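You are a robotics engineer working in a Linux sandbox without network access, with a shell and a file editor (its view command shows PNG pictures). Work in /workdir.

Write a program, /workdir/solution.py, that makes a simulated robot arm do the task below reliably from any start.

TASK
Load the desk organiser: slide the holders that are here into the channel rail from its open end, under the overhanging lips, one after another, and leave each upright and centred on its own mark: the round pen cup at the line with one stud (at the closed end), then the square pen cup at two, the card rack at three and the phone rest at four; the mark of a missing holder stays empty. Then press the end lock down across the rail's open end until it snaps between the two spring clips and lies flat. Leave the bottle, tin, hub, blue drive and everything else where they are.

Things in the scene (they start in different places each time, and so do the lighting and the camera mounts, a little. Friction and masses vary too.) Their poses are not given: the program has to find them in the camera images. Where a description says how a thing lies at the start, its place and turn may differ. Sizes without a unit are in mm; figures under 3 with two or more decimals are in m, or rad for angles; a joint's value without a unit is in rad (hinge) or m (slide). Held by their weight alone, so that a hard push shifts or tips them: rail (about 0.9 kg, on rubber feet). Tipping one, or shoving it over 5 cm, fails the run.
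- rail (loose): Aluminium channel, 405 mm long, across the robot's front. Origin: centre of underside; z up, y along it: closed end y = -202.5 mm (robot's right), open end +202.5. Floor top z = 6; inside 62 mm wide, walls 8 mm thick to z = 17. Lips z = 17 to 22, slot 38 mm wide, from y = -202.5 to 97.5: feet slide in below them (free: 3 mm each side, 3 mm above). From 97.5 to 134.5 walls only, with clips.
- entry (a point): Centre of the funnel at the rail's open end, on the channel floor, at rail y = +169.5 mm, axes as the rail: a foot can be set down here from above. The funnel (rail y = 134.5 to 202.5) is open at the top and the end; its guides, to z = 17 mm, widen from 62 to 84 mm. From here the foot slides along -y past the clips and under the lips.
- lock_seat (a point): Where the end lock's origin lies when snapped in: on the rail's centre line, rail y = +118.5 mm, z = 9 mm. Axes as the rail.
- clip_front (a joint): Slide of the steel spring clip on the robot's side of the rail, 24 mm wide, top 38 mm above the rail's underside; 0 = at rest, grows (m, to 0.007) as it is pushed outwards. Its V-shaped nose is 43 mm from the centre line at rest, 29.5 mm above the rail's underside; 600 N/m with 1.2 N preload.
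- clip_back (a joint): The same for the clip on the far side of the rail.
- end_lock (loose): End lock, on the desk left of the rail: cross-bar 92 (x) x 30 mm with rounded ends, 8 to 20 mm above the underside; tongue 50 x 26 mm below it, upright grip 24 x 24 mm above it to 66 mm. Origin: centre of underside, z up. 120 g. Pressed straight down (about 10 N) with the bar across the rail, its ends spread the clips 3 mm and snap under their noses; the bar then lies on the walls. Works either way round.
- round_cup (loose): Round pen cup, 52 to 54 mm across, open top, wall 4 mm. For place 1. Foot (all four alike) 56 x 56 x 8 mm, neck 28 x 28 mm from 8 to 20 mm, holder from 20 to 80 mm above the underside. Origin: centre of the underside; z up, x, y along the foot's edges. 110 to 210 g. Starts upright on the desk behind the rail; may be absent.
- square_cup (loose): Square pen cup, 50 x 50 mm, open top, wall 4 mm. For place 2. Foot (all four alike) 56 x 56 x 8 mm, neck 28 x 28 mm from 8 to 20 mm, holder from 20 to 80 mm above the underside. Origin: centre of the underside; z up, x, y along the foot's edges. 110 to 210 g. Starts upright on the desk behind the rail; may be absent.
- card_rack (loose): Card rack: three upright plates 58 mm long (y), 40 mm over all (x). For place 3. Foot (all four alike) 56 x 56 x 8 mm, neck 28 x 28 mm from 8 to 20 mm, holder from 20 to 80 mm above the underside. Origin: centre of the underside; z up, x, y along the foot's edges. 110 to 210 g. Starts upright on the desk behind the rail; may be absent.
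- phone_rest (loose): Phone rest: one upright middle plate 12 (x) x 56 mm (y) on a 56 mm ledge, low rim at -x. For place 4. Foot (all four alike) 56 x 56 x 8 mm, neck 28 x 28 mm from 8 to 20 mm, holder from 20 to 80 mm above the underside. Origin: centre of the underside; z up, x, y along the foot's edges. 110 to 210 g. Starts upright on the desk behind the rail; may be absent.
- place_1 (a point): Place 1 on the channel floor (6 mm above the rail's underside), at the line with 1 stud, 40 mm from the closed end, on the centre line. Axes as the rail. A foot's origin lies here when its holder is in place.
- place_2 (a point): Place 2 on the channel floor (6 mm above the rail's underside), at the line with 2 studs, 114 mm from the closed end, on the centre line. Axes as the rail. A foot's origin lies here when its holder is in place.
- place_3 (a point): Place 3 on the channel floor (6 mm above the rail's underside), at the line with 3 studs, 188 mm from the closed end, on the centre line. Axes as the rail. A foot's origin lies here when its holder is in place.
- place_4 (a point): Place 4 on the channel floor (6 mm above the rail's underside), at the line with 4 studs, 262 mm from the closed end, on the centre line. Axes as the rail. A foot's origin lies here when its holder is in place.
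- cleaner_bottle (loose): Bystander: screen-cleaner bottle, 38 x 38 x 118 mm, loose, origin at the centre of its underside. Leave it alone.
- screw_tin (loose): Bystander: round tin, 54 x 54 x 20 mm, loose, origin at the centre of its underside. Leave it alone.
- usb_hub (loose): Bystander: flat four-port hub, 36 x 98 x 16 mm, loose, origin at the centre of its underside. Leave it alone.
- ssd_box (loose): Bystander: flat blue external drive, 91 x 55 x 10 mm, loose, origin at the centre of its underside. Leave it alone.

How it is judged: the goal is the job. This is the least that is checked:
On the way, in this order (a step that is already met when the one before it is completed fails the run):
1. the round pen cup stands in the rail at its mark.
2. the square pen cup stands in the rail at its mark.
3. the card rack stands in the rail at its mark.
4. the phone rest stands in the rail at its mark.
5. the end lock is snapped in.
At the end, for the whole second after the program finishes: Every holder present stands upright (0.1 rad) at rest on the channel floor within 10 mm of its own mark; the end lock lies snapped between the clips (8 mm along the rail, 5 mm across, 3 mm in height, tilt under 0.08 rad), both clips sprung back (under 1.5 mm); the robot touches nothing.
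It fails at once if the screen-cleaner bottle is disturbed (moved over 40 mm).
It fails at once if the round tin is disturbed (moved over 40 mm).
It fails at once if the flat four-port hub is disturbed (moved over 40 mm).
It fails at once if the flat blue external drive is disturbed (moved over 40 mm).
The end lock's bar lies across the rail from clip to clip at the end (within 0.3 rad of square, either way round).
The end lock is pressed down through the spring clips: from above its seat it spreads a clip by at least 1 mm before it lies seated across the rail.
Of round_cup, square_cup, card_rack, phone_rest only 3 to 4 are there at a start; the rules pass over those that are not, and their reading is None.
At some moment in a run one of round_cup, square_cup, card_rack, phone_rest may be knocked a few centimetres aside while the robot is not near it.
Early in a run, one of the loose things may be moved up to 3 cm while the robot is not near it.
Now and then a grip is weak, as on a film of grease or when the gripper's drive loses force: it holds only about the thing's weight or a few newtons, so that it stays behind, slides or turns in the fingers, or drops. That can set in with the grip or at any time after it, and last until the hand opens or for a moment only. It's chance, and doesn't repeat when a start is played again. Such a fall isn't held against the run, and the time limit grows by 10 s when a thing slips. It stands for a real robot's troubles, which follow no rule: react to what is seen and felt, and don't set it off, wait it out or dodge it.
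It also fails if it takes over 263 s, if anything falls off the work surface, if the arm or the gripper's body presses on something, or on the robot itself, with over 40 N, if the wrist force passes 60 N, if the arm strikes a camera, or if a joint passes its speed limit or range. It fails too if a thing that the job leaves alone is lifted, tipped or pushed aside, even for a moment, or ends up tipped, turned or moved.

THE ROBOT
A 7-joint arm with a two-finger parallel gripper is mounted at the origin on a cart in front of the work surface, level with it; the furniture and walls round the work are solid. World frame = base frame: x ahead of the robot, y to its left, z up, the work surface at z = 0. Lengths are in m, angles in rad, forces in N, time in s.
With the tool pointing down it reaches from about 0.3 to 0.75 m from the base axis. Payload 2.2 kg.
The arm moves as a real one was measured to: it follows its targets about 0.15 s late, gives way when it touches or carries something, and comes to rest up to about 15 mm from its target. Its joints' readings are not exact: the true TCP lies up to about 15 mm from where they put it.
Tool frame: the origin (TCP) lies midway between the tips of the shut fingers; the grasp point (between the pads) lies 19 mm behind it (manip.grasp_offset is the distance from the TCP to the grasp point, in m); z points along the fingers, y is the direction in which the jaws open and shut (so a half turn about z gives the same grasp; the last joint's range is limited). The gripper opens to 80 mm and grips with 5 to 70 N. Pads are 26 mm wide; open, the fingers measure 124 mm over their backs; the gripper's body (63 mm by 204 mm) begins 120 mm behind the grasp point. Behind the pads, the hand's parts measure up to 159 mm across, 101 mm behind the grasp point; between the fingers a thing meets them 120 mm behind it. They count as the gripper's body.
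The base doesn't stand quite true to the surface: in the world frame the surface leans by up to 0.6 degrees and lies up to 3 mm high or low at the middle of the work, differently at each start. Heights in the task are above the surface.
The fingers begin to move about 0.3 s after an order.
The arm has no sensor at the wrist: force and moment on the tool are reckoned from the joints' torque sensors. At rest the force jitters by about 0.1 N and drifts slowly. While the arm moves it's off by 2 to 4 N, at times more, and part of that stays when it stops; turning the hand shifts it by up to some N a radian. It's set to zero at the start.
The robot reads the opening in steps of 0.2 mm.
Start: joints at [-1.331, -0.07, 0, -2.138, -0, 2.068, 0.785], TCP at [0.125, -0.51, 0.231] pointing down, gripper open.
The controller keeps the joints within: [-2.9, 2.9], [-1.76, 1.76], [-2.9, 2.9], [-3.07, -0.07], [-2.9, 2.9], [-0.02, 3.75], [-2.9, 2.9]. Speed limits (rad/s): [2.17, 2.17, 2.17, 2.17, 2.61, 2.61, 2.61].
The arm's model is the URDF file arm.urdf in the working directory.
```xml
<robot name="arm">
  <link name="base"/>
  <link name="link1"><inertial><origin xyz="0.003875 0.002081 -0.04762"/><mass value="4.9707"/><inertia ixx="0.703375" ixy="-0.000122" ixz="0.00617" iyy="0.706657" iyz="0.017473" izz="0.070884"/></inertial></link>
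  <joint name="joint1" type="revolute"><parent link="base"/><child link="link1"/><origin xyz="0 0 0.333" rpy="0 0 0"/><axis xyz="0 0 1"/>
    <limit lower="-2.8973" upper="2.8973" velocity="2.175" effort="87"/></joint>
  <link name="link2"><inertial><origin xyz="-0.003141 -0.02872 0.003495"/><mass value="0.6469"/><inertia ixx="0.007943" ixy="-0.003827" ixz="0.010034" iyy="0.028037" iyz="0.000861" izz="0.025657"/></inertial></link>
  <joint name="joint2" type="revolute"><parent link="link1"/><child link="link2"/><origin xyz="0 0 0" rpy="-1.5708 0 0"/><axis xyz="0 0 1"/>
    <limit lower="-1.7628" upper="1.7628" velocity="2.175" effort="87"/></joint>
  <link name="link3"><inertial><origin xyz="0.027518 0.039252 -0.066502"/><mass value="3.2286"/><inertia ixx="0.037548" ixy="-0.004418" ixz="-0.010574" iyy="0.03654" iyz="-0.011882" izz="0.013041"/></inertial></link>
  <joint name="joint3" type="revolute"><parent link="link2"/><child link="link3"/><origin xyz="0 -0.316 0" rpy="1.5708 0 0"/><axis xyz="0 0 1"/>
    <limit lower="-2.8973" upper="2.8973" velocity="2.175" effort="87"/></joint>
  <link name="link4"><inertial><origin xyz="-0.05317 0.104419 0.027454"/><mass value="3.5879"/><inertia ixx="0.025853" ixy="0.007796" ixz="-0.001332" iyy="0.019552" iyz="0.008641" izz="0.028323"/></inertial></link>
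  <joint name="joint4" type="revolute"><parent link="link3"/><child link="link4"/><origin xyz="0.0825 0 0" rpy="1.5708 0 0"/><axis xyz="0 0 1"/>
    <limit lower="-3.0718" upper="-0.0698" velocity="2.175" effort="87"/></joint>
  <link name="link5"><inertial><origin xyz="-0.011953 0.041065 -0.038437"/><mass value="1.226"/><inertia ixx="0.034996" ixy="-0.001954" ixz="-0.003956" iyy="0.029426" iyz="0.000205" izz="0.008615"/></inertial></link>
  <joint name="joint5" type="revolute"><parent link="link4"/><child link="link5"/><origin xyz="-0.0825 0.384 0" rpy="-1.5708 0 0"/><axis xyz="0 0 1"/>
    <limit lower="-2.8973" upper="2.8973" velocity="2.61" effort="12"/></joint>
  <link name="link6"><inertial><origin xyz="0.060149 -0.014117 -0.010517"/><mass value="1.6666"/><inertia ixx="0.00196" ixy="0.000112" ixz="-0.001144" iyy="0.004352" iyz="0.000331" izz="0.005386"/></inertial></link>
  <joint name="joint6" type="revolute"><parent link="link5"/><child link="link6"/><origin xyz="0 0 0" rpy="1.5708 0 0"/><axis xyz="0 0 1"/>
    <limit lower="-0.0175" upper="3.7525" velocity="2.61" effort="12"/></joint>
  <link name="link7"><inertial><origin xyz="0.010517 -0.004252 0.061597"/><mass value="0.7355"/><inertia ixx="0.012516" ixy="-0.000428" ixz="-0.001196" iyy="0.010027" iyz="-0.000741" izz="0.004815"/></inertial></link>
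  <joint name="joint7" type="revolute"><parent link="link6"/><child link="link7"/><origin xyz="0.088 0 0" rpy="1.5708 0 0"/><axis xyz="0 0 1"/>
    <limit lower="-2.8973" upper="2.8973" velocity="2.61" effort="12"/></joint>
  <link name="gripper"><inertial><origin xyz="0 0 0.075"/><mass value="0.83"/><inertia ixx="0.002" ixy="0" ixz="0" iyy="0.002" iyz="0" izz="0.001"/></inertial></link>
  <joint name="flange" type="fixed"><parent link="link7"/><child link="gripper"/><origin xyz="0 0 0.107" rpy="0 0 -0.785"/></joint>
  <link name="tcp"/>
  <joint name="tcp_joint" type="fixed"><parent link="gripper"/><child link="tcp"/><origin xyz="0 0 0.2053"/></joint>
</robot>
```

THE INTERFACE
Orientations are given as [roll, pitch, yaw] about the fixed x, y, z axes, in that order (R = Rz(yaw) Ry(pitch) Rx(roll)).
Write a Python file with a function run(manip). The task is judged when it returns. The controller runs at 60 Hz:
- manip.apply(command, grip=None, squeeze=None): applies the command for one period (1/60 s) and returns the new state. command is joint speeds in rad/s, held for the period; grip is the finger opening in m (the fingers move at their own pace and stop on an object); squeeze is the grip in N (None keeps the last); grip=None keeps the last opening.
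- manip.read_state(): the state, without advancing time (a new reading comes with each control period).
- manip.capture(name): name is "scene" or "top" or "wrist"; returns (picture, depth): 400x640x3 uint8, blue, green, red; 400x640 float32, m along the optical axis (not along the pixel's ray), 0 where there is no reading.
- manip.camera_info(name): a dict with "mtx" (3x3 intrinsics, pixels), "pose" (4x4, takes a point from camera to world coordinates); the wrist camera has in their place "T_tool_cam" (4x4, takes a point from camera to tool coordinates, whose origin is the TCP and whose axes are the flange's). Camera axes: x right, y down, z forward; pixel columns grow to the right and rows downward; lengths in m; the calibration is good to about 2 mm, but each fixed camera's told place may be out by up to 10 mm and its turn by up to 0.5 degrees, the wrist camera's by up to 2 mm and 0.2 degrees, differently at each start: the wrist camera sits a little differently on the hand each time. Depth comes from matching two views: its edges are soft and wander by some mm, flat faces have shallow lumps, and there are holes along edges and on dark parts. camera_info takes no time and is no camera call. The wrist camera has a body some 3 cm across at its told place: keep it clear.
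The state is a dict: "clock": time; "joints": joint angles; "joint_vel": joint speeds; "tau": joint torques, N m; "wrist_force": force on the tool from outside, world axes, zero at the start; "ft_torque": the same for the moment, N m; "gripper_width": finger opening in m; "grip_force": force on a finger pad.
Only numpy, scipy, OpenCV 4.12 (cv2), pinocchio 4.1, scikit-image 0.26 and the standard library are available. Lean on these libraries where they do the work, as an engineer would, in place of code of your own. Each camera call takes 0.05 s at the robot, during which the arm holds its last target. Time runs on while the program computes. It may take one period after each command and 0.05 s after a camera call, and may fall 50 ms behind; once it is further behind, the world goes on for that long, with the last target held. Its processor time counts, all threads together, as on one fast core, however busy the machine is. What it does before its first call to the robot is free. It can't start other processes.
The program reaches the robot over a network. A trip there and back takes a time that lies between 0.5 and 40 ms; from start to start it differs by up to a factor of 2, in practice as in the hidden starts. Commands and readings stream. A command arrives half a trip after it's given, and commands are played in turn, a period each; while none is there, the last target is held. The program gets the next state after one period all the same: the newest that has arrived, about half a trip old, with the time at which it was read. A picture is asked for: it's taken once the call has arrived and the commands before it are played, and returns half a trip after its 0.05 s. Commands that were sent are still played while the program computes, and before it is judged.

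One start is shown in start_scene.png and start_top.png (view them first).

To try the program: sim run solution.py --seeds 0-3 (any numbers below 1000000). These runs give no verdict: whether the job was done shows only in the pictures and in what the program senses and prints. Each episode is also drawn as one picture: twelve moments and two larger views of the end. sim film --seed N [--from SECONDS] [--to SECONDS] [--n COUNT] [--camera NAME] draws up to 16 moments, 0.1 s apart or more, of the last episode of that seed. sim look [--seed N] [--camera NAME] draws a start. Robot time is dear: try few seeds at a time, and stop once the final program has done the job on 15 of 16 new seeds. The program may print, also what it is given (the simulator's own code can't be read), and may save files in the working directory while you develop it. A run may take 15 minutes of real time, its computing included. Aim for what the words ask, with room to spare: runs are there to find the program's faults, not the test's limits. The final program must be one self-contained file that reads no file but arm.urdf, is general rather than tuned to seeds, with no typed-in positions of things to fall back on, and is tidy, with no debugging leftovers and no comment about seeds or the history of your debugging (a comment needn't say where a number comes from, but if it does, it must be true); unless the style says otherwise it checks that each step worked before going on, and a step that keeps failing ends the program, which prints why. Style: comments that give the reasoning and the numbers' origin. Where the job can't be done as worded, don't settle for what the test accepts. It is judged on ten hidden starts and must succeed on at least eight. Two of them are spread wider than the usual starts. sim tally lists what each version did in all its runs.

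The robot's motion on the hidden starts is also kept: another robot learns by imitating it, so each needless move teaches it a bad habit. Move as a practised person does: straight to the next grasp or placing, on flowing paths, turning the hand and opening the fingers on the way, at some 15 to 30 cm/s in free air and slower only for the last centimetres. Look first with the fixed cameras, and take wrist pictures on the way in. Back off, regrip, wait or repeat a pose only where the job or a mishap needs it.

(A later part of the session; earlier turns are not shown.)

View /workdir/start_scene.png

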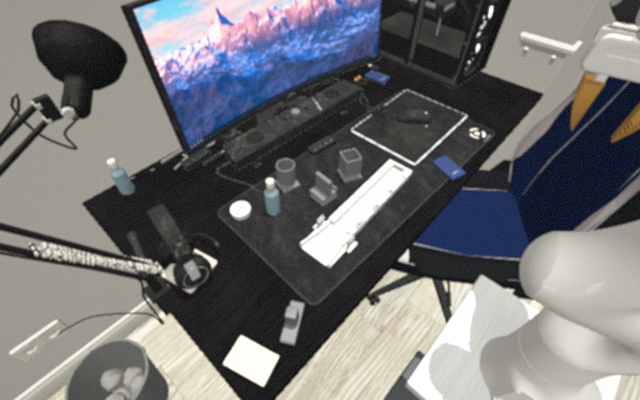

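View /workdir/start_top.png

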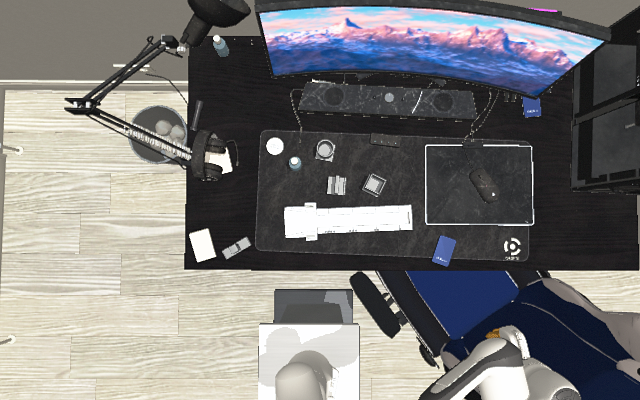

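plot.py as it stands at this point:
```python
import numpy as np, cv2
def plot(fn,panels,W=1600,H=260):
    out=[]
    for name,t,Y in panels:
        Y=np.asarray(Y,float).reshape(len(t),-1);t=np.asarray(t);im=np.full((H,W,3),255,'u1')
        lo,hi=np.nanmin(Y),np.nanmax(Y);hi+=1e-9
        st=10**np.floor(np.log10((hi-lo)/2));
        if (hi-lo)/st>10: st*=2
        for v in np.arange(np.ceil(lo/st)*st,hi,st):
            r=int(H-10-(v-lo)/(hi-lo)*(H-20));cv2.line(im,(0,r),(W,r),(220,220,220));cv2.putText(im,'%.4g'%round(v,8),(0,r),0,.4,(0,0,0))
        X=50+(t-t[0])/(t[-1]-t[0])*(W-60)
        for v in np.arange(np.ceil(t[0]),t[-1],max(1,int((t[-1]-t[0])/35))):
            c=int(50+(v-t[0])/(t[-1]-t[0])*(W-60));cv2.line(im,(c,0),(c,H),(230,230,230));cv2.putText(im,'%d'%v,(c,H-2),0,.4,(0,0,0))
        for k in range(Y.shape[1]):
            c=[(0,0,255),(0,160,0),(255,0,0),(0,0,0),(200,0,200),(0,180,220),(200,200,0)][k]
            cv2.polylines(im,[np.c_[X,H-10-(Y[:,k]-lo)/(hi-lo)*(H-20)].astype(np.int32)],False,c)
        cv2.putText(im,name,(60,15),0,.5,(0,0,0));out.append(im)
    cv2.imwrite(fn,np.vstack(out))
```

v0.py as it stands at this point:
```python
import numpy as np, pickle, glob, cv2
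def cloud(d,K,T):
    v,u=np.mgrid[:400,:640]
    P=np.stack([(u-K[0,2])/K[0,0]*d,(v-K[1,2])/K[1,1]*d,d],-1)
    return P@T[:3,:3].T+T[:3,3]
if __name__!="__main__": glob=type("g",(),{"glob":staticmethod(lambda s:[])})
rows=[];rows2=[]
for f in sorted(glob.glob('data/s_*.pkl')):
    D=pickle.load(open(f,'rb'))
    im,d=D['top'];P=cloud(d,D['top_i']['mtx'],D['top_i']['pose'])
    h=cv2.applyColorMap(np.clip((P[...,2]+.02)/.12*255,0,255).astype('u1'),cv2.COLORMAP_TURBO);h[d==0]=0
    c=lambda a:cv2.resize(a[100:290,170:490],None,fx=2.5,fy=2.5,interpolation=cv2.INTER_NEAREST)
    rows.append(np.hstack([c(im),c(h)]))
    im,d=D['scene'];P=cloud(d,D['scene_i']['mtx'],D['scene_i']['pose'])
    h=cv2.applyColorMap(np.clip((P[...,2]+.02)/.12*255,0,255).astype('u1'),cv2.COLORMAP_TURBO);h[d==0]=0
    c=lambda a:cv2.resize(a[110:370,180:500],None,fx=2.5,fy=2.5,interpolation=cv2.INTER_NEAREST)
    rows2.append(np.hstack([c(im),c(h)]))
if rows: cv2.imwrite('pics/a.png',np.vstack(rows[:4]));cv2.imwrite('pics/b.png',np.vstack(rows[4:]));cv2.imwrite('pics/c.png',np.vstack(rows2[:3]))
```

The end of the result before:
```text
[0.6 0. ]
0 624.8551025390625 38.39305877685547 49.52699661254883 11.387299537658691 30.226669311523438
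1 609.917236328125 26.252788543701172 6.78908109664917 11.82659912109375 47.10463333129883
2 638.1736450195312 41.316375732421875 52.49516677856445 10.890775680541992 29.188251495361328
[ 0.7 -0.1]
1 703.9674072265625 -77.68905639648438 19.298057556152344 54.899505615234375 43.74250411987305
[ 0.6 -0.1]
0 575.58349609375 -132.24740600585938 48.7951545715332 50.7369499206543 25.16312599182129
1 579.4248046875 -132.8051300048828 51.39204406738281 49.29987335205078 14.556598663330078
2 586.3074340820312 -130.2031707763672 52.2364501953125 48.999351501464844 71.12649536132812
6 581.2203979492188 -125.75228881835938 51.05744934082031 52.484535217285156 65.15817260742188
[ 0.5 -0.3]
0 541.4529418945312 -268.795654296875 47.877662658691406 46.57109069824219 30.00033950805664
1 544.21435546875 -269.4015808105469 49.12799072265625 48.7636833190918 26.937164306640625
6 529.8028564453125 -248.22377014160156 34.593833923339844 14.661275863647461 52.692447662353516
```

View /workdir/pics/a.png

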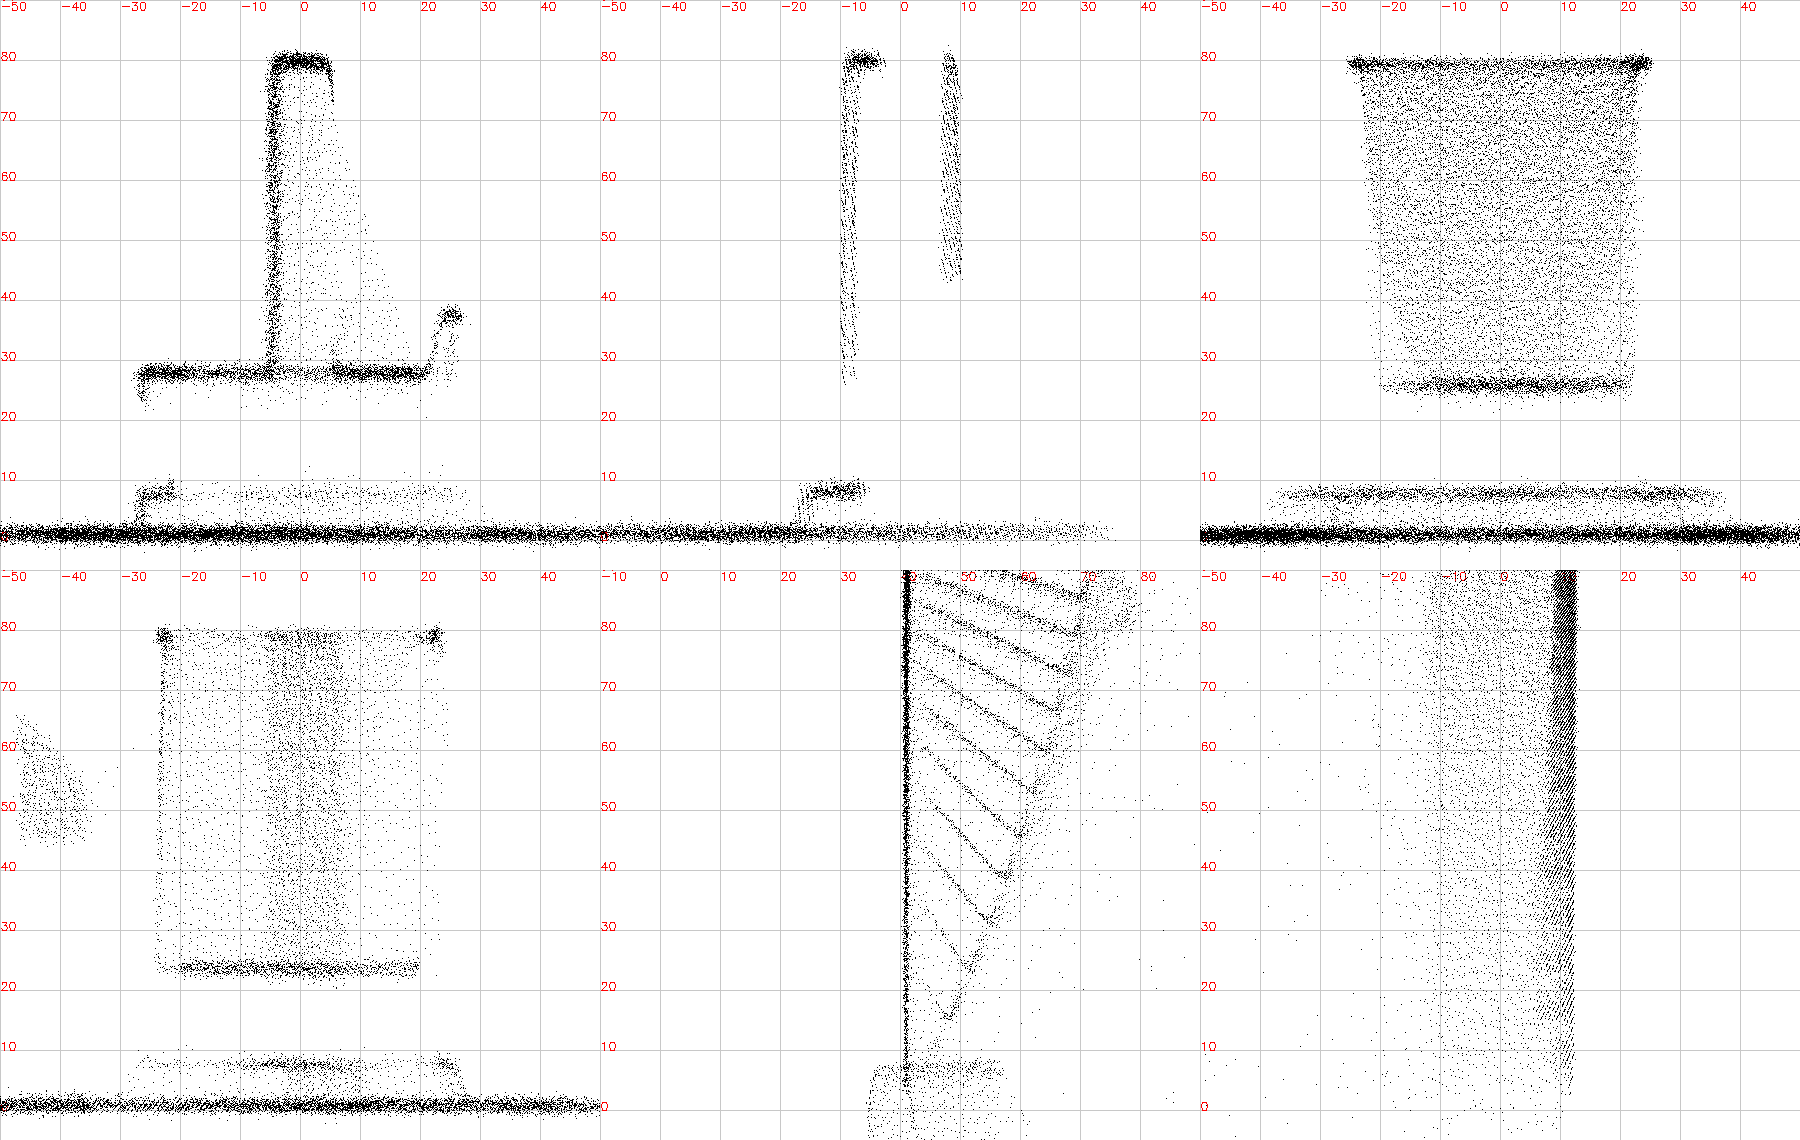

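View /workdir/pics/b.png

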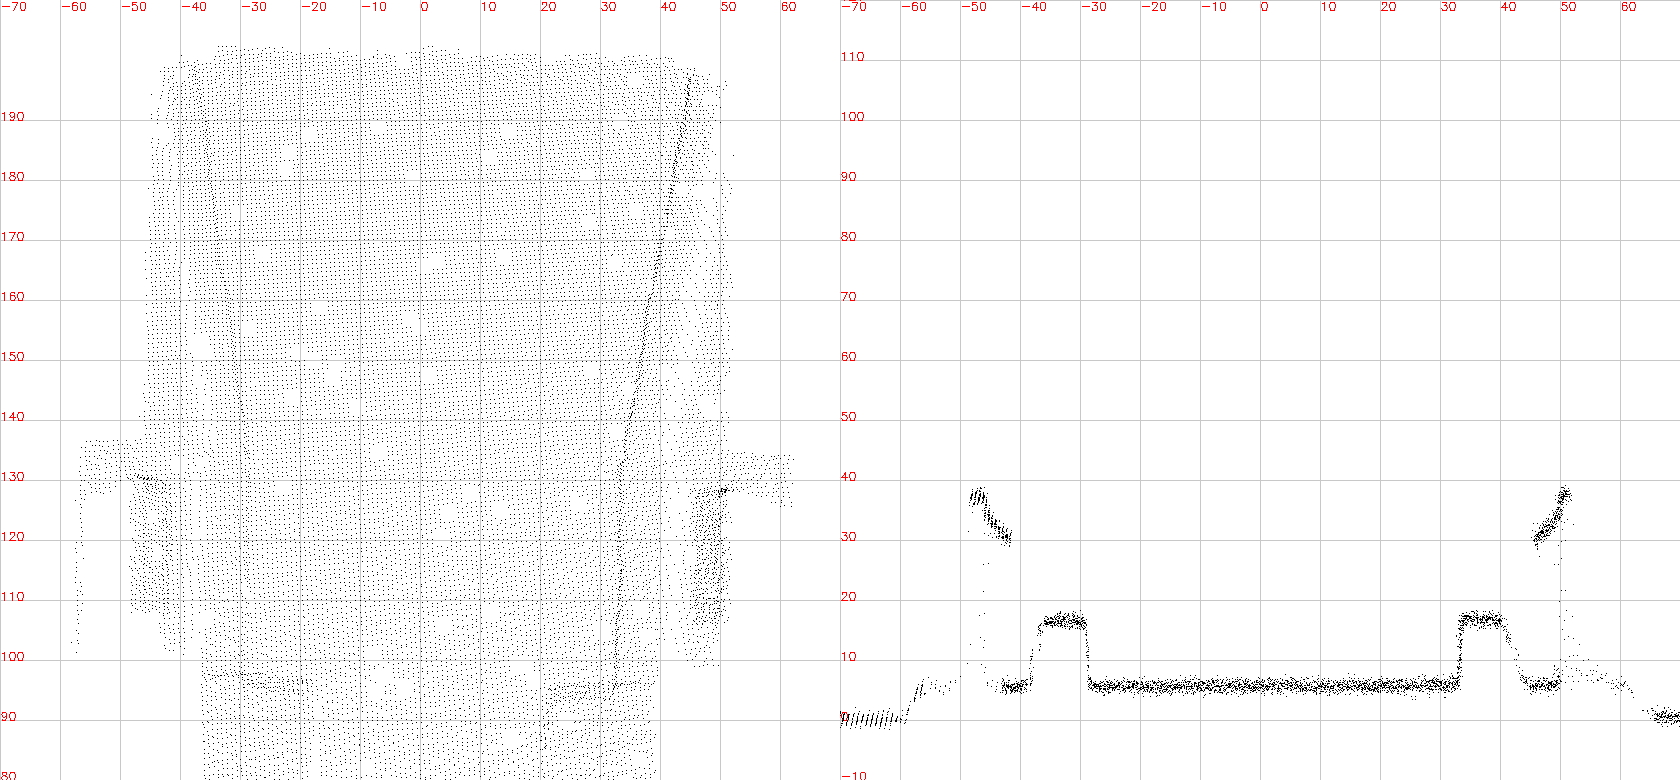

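```bash
cd /workdir; mkdir -p src; cat > src/0_head.py <<'E'
"""Load the desk organiser: slide the holders into the rail, then snap the end lock in.

The fixed cameras say what is on the desk and roughly where.  They and the arm's joint readings
are each out by a centimetre or more, while a foot has 3 mm of play in the channel, so all fine
work rests on the wrist camera: it sees the rail and the thing in the hand in the same picture,
and its own errors cancel.  Poses come from fitting models of the parts to the depth pictures
(the colour pictures are full of hard shadows).

Poses are 4x4 matrices in the frame that the joint readings give; lengths in m unless marked mm.
"""
import cv2
import numpy as np
import pinocchio as pin
from scipy.optimize import linear_sum_assignment

cv2.setNumThreads(1)        # processor time counts for all threads together

MM = 1e-3
UP = np.array([0.0, 0.0, 1.0])


class Mishap(Exception):
    """A step did not work; look again and retry."""


class GiveUp(Exception):
    """The job cannot go on."""


def pose(xyz=(0, 0, 0), rot=None):
    T = np.eye(4)
    T[:3, 3] = xyz
    if rot is not None:
        T[:3, :3] = rot
    return T


def turn(axis, angle):
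    return pin.exp3(np.eye(3)["xyz".index(axis)] * float(angle))


def inv(T):
    return pose(-T[:3, :3].T @ T[:3, 3], T[:3, :3].T)


def carry(T, points):
    return points @ T[:3, :3].T + T[:3, 3]


def wrap(angle, period=2 * np.pi):
    return (angle + period / 2) % period - period / 2


def heading(T):
    return np.arctan2(T[1, 0], T[0, 0])


def lean(T):
    """Angle between a frame's z axis and the vertical."""
    return np.arccos(np.clip(T[2, 2], -1, 1))


def swing(a, b):
    """The shortest rotation that takes direction a to direction b."""
    return pin.Quaternion.FromTwoVectors(np.array(a, float), np.array(b, float)).matrix()


E
cat > src/3_arm.py <<'E'
# ------------------------------------------------------------------------------------------ arm

DT = 1 / 60
ROBOT = pin.buildModelFromUrdf("arm.urdf")
ROBOT_DATA = ROBOT.createData()
TCP, FLANGE = ROBOT.getFrameId("tcp"), ROBOT.getFrameId("gripper")
Q_LOW, Q_HIGH = ROBOT.lowerPositionLimit + 0.09, ROBOT.upperPositionLimit - 0.09

# The arm behaves as springs and dampers on the joints and on the flange, plus dry friction and a
# small error in its weight compensation.  These figures were fitted to a logged free-air motion.
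K_JOINT = np.diag([40.0, 30, 50, 25, 35, 25, 10])
D_JOINT = np.diag([5.3, 6.6, 6.3, 5.5, 3.3, 2.0, 1.2])
K_FLANGE = np.diag([750.0, 750, 750, 15, 15, 15])
D_FLANGE = np.diag([33.0, 33, 33, 1.9, 1.9, 1.9])
FRICTION = np.array([0.99, 1.57, 0.80, 0.73, 0.93, 0.89, 0.37])
TORQUE_BIAS = np.array([-0.14, -0.74, -0.20, 0.32, 0.0, 0.0, -0.04])
DEAD_TIME = 0.078

FREE_SPEED = 0.28           # m/s in free air
TURN_SPEED = 1.3            # rad/s, half the wrist's limit
RAMP = 0.45                 # s to get up to speed


def tool_pose(q):
    pin.framesForwardKinematics(ROBOT, ROBOT_DATA, q)
    return ROBOT_DATA.oMf[TCP].homogeneous


def jacobian(q, frame=TCP):
    return pin.computeFrameJacobian(ROBOT, ROBOT_DATA, q, frame, pin.LOCAL_WORLD_ALIGNED)


def to_pose(c):
    """Hand coordinates (x, y, z, yaw, tilt about x, tilt about y) as a pose."""
    return pose(c[:3], pin.exp3(np.array([c[4], c[5], 0.0])) @ turn("z", c[3]) @ turn("x", np.pi))


def to_coords(T):
    """The reverse, with the yaw that leaves the last joint nearest the middle of its range."""
    tilt = swing(-UP, T[:3, 2])
    middle = np.arctan2(T[1, 3], T[0, 3]) + np.pi / 4
    yaw = middle + wrap(heading(tilt.T @ T[:3, :3]) - middle)
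    return np.r_[T[:3, 3], yaw, pin.log3(tilt)[:2]]


def solve_joints(q, T, steps=2):
    """Damped Newton steps towards a tool pose.  Joint 3 is moved only as a last resort: each
    joint that need not move is one whose friction cannot spoil the path."""
    ease = np.array([1, 1, 0.003, 1, 1, 1, 1])
    for _ in range(steps):
        now, J = tool_pose(q), jacobian(q)
        error = np.r_[T[:3, 3] - now[:3, 3], pin.log3(T[:3, :3] @ now[:3, :3].T)]
        q = q + ease * (J.T @ np.linalg.solve(J * ease @ J.T + 1e-5 * np.eye(6), error))
        q = np.clip(q, Q_LOW, Q_HIGH)
    return q


def reachable(q, start, goal):
    """Whether the joints can follow the straight way between two sets of hand coordinates."""
    for share in np.linspace(0.2, 1, 5):
        T = to_pose(start + share * (goal - start))
        q = solve_joints(q, T, 3)
    # An elbow straighter than this is close to the singular end of the reach.
    return np.abs(tool_pose(q) - T).max() < 2 * MM and q[3] < -0.75


def progress(t, duration):
    """Share of a stroke done after t: smooth ramps at both ends, even speed between."""
    ramp = min(RAMP, duration / 2)

    def ramped(t):
        u = min(max(t / ramp, 0.0), 1.0)
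        return ramp * (u ** 3 - u ** 4 / 2) + max(t - ramp, 0.0)

    return (ramped(t) - ramped(t - duration + ramp)) / (duration - ramp)


def stroke_time(distance, speed=FREE_SPEED):
    """Duration of a stroke; short ones never reach the speed, and keep the acceleration."""
    cruise = abs(distance) / speed
    return cruise + RAMP if cruise > RAMP else max(2 * np.sqrt(cruise * RAMP), 0.3)


X, Y, Z, YAW = 0, 1, 2, 3
ALL = [0, 1, 2, 3, 4, 5]
LEVEL = [0, 1, 3, 4, 5]     # everything but the height


class Arm:
    """Moves the hand along a sum of overlapping strokes.

    Rise, travel and descent overlap into one arc, and a correction from a new picture is just one
    more small stroke on top, so the hand never has to stop to change its mind."""

    def __init__(self, manip):
        self.manip = manip
        self.state = manip.read_state()
        self.target = self.state["joints"].copy()       # where the controller is pulling
        self.q = self.target.copy()                     # where the joints ought to be
        self.speed = np.zeros(7)
        self.accel = np.zeros(7)
        self.base = to_coords(tool_pose(self.q))
        self.strokes = []
        self.t = 0.0
        self.rate = 1.0                                 # below 1 while braking
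        self.history = [(self.state["clock"], self.q)]
        self.rub = np.zeros(7)
        self.trim = np.zeros(7)
        self.load = np.zeros(3)                         # force the hand is asked to exert
        self.yielding = False                           # in contact: do not fight the error
        self.opening, self.squeeze = None, None
        self.force = np.zeros(3)
        self.lead = 0.0

    @property
    def tool(self):
        return tool_pose(self.state["joints"])

    @property
    def width(self):
        return self.state["gripper_width"]

    @property
    def goal(self):
        return self.base + sum(delta for _, _, delta in self.strokes)

    @property
    def time_left(self):
        return max([start + duration - self.t for start, duration, _ in self.strokes], default=0.0)

    def coords(self, ahead=0.0):
        return self.base + sum(delta * progress(self.t + ahead - start, duration)
                               for start, duration, delta in self.strokes)

    def shift(self, delta, duration, delay=0.0):
        self.strokes.append((self.t + delay, duration, delta))

    def aim(self, goal, duration, delay=0.0, axes=ALL):
        """Add the stroke that makes the given axes end at `goal`."""
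        delta = np.zeros(6)
        delta[axes] = (goal - self.goal)[axes]
        self.shift(delta, duration, delay)

    def tick(self, gap=0.0):
        """One control period; `gap` is time lost to a camera call since the last one."""
        dt = DT + gap
        self.t += dt * self.rate
        for stroke in [s for s in self.strokes if s[0] + s[1] <= self.t]:
            self.base = self.base + stroke[2]
        self.strokes = [s for s in self.strokes if s[0] + s[1] > self.t]
        q = solve_joints(self.q, to_pose(self.coords()))
        speed = (q - self.q) / dt
        self.accel += 0.5 * ((speed - self.speed) / dt - self.accel)
        self.q, self.speed = q, speed

        times, past = zip(*self.history)
        then = self.state["clock"] - DEAD_TIME
        error = np.array([np.interp(then, times, row) for row in np.transpose(past)])
        error -= self.state["joints"]

        # Place the target so that the springs supply just the torque this motion needs.  Friction
        # is met in the direction a joint should move, or of its error when it is all but still;
        # slightly less than all of it, so that this alone can never drive a joint past its place.
        J = jacobian(q, FLANGE)
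        K, D = K_JOINT + J.T @ K_FLANGE @ J, D_JOINT + J.T @ D_FLANGE @ J
        wish = np.tanh((speed + 0.06 * self.accel + 5 * error) / 0.015)
        self.rub += 0.3 * (0.9 * FRICTION * wish - self.rub)
        if not self.yielding:
            self.trim = np.clip(self.trim + 2.0 * DT * K @ error, -FRICTION, FRICTION)
        torque = (D @ speed + pin.crba(ROBOT, ROBOT_DATA, q) @ self.accel + self.rub + self.trim
                  + TORQUE_BIAS + jacobian(q)[:3].T @ self.load)
        target = np.clip(q + self.lead * speed + np.linalg.solve(K, torque),
                         Q_LOW - 0.07, Q_HIGH + 0.07)
        limit = 0.85 * ROBOT.velocityLimit
        command = np.clip((target - self.target) / DT, -limit, limit)
        self.target = self.target + command * DT
        self.state = self.manip.apply(command, grip=self.opening, squeeze=self.squeeze)
        self.history = self.history[-15:] + [(self.state["clock"], q)]
        self.force += 0.15 * (self.state["wrist_force"] - self.force)   # it is noisy under way

    def run(self, duration, watch=None):
        end = self.t + duration
        while self.t < end:
            self.tick()
            if watch:
                watch()

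    def finish(self, watch=None):
        self.run(self.time_left + DEAD_TIME, watch)

    def brake(self):
        """Slow down along the path and drop what is left of it."""
        if self.strokes:
            for self.rate in np.linspace(1, 0, 12)[1:]:
                self.tick()
        self.base, self.strokes, self.rate = self.coords(), [], 1.0

    def capture(self, camera):
        """Take a depth picture under way.  Returns it and the tool's pose at that moment.

        The target stands still during the call, so it is sent half that time ahead beforehand and
        catches up afterwards, which the arm's inertia smooths into an even motion."""
        moving = np.abs(self.speed).max() > 0.02
        for self.lead in (0.008, 0.016, 0.025) if moving else ():
            self.tick()
        before = self.state
        depth = self.manip.capture(camera)[1]
        self.state = after = self.manip.read_state()
        gap = after["clock"] - before["clock"]
        share = np.clip(1 - SHUTTER / gap, 0, 1)
        q = before["joints"] + share * (after["joints"] - before["joints"])
        self.lead = -0.025
        self.tick(min(gap, 0.1))
        for self.lead in (-0.016, -0.008, 0.0) if moving else ():
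            self.tick()
        self.lead = 0.0
        return depth, tool_pose(q)


SHUTTER = 0.05
E
cat > fake.py <<'E'
import numpy as np, pinocchio as pin, sys,time
from plot import plot
src=open('src/0_head.py').read()+open('src/3_arm.py').read()
for a in sys.argv[1:]:
    o,n=a.split('=>');assert o in src;src=src.replace(o,n)
exec(src)
class Fake:
    def __init__(s,fs=1.,dl=.07):
        s.M=pin.buildModelFromUrdf('arm.urdf');s.D=s.M.createData();s.q=np.array([-1.331,-.07,0,-2.138,0,2.068,.785]);s.v=np.zeros(7);s.t=0;s.qt=s.q.copy();s.h=[(0,s.qt)];s.fs=fs;s.dl=dl;s.log=[];s.f=np.zeros(7);s.m=0
    def read_state(s): return dict(clock=s.t,joints=s.q.copy(),joint_vel=s.v.copy(),wrist_force=np.zeros(3),gripper_width=.08)
    def step(s):
        h=1/240
        for _ in range(4):
            ts,qs=zip(*s.h[-12:]);qt=np.array([np.interp(s.t-s.dl,ts,r) for r in np.transpose(qs)])
            J=jacobian(s.q,FLANGE);K=K_JOINT+J.T@K_FLANGE@J;Dm=D_JOINT+J.T@D_FLANGE@J
            Mm=pin.crba(s.M,s.D,s.q)+.06*np.eye(7)+h*Dm;A=np.linalg.inv(Mm)
            v=s.v+h*A@(K@(qt-s.q)-Dm@s.v-TORQUE_BIAS-J[2]*s.m+s.f)
            for it in range(4):
                for j in range(7):
                    f=np.clip(s.f[j]-v[j]/(h*A[j,j]),-FRICTION[j]*s.fs,FRICTION[j]*s.fs);v+=h*A[:,j]*(f-s.f[j]);s.f[j]=f
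            s.v=v;s.q=s.q+h*v;s.t+=h
    def apply(s,c,grip=None,squeeze=None):
        s.qt=s.qt+c/60;s.h.append((s.t+1/60,s.qt));s.step();s.log.append((s.t,s.q.copy(),arm.q.copy(),c,s.v.copy()));return s.read_state()
    def capture(s,n):
        for _ in range(4): s.h.append((s.t+1/60,s.qt));s.step()
        return 0,0
for fs,dl in((1.15,.06),(.85,.09),(1,.078)):
    m=Fake(fs,dl);arm=Arm(m)
    G=lambda *a:np.array(list(a)+[0,0.])
    arm.aim(G(.62,-.2,.12,.8),2.6);arm.aim(G(.62,-.2,.045,.8),.9,2.3);arm.run(1.6);arm.capture('');arm.run(.5);arm.capture('');arm.shift(G(.003,.002,0,.02),.4);arm.finish();arm.run(.6);m.m=.5
    arm.aim(G(.62,-.2,.14,.8),.8);arm.aim(G(.47,.17,.14,1.6),1.9,.4);arm.aim(G(.47,.17,.05,1.6),1.1,1.9);arm.run(2.);arm.capture('');arm.shift(G(-.003,.002,0,.02),.4);arm.finish()
    t1=arm.t;arm.aim(G(.48,-.17,.05,1.6),3.2)
    for _ in range(3): arm.run(.6);arm.capture('');arm.shift(G(.001,0,.001,0),.4)
    arm.finish();arm.run(1)
    t,q,r,c,v=map(np.array,zip(*m.log));rd=np.array([np.interp(t-.078,t,x) for x in r.T]).T
    Ta=[tool_pose(a) for a in q];Tr=[tool_pose(a) for a in rd]
    e=np.array([(a@[0,0,.04,1]-b@[0,0,.04,1])[:3] for a,b in zip(Ta,Tr)])*1e3;er=np.array([pin.log3(a[:3,:3]@b[:3,:3].T) for a,b in zip(Ta,Tr)])
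    print(fs,dl,'slide max',abs(e[t>t1-.2]).max(0).round(2),'rms',e[t>t1-.2].std(0).round(2),'rot',abs(er[t>t1]).max(0).round(4),'all',abs(e).max(0).round(1))
plot('pics/a.png',[('e',t,e),('er',t,er),('cmd',t,c),('v',t,[(jacobian(a)@b)[:3] for a,b in zip(q,v)])])
E
python3 fake.py; python3 fake.py "2.0 * DT=>4.0 * DT";python3 fake.py "5 * error=>10 * error"; python3 fake.py "self.rub + self.trim=>self.rub + self.trim + 0.5*K@error"; python3 fake.py
```

View /workdir/pics/a.png

```text
1.15 0.06 slide max [1.98 2.36 2.17] rms [0.66 0.98 0.78] rot [0.0019 0.01   0.0039] all [5.1 5.4 4.6]
0.85 0.09 slide max [1.46 2.29 1.85] rms [0.59 0.88 0.43] rot [0.0011 0.003  0.0025] all [4.  3.8 6.2]
1 0.078 slide max [1.32 1.82 1.42] rms [0.52 0.69 0.44] rot [0.0009 0.0071 0.0022] all [3.6 2.9 4.5]
1.15 0.06 slide max [1.89 2.79 2.99] rms [0.71 1.22 1.16] rot [0.002  0.0096 0.0027] all [6.3 5.2 5.4]
0.85 0.09 slide max [1.98 2.03 2.02] rms [0.67 0.93 0.57] rot [0.0013 0.0043 0.0048] all [4.7 3.9 5.2]
1 0.078 slide max [1.62 1.96 1.55] rms [0.59 0.94 0.6 ] rot [0.0012 0.007  0.0074] all [3.7 3.2 5.7]
1.15 0.06 slide max [1.7  2.26 2.17] rms [0.55 0.94 0.8 ] rot [0.0018 0.0095 0.003 ] all [5.1 5.1 4.6]
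0.85 0.09 slide max [1.31 1.85 1.82] rms [0.46 0.84 0.37] rot [0.0007 0.0026 0.0019] all [4.1 3.8 6.1]
1 0.078 slide max [1.2  1.49 1.32] rms [0.37 0.68 0.42] rot [0.0009 0.0066 0.0029] all [3.8 2.8 4.7]
1.15 0.06 slide max [1.24 1.9  1.78] rms [0.45 0.92 0.67] rot [0.0011 0.0071 0.0023] all [4.9 4.  4.3]
0.85 0.09 slide max [1.01 2.87 1.37] rms [0.43 0.98 0.34] rot [0.0008 0.003  0.002 ] all [3.6 3.4 5.6]
1 0.078 slide max [0.87 2.12 1.28] rms [0.36 0.75 0.33] rot [0.0005 0.0061 0.0015] all [3.2 3.2 4.4]
1.15 0.06 slide max [1.98 2.36 2.17] rms [0.66 0.98 0.78] rot [0.0019 0.01   0.0039] all [5.1 5.4 4.6]
0.85 0.09 slide max [1.46 2.29 1.85] rms [0.59 0.88 0.43] rot [0.0011 0.003  0.0025] all [4.  3.8 6.2]
1 0.078 slide max [1.32 1.82 1.42] rms [0.52 0.69 0.44] rot [0.0009 0.0071 0.0022] all [3.6 2.9 4.5]
```

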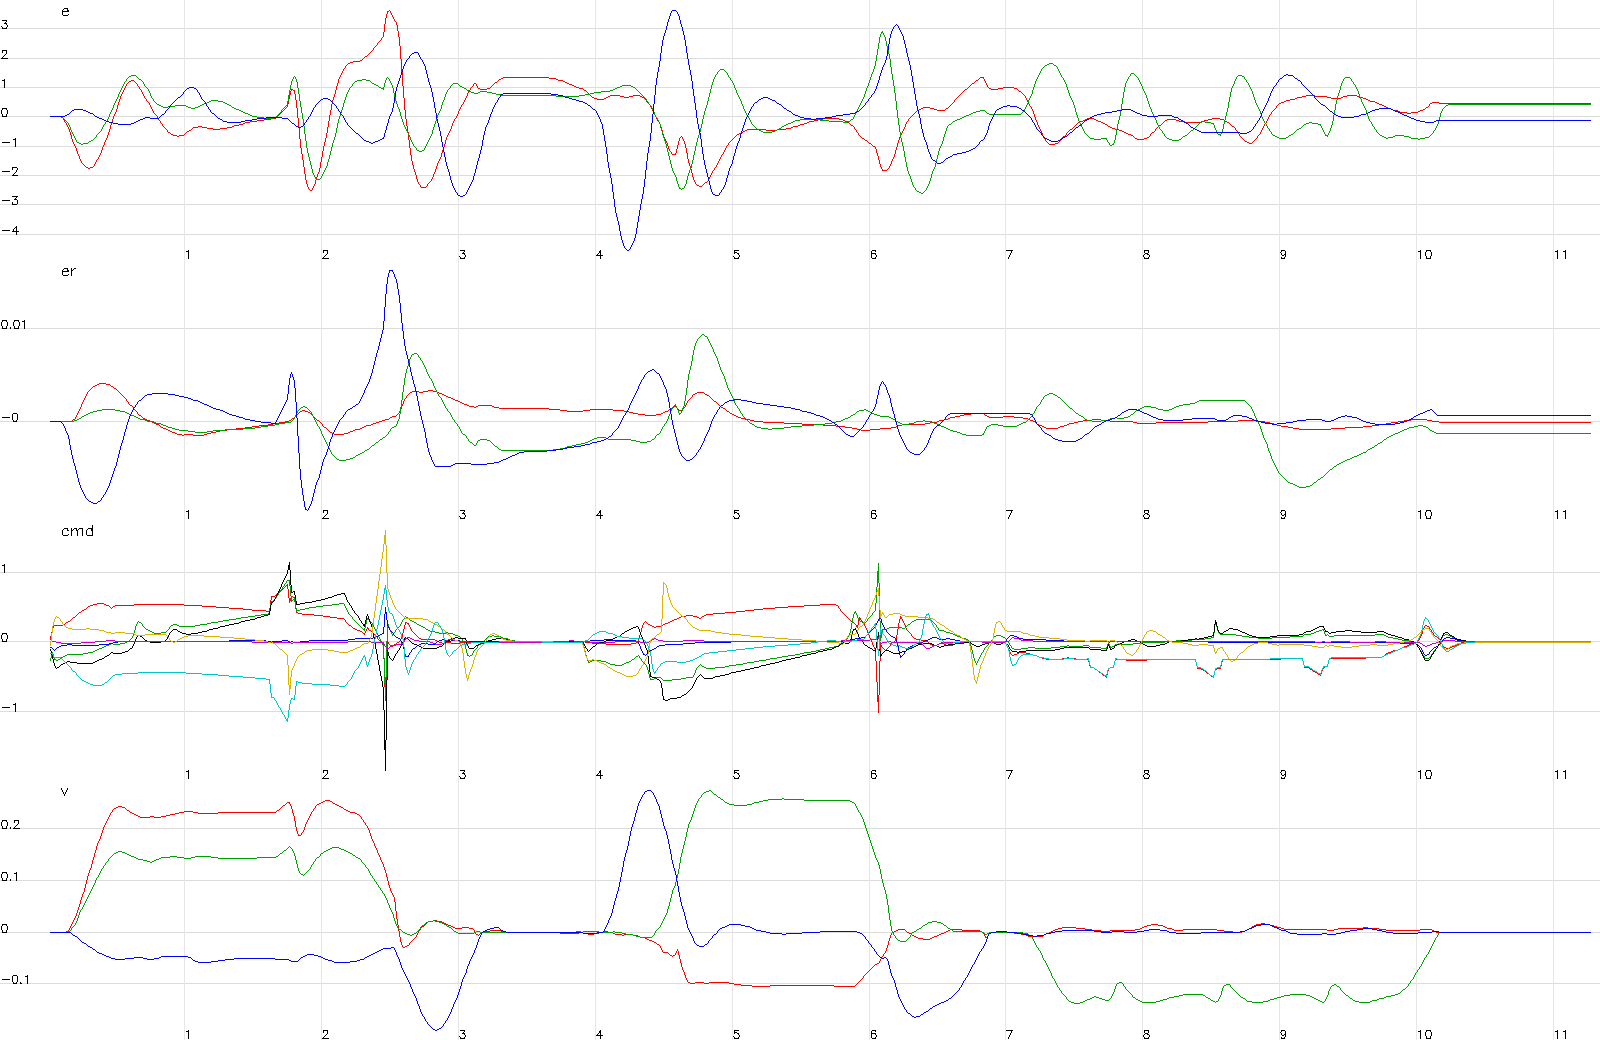

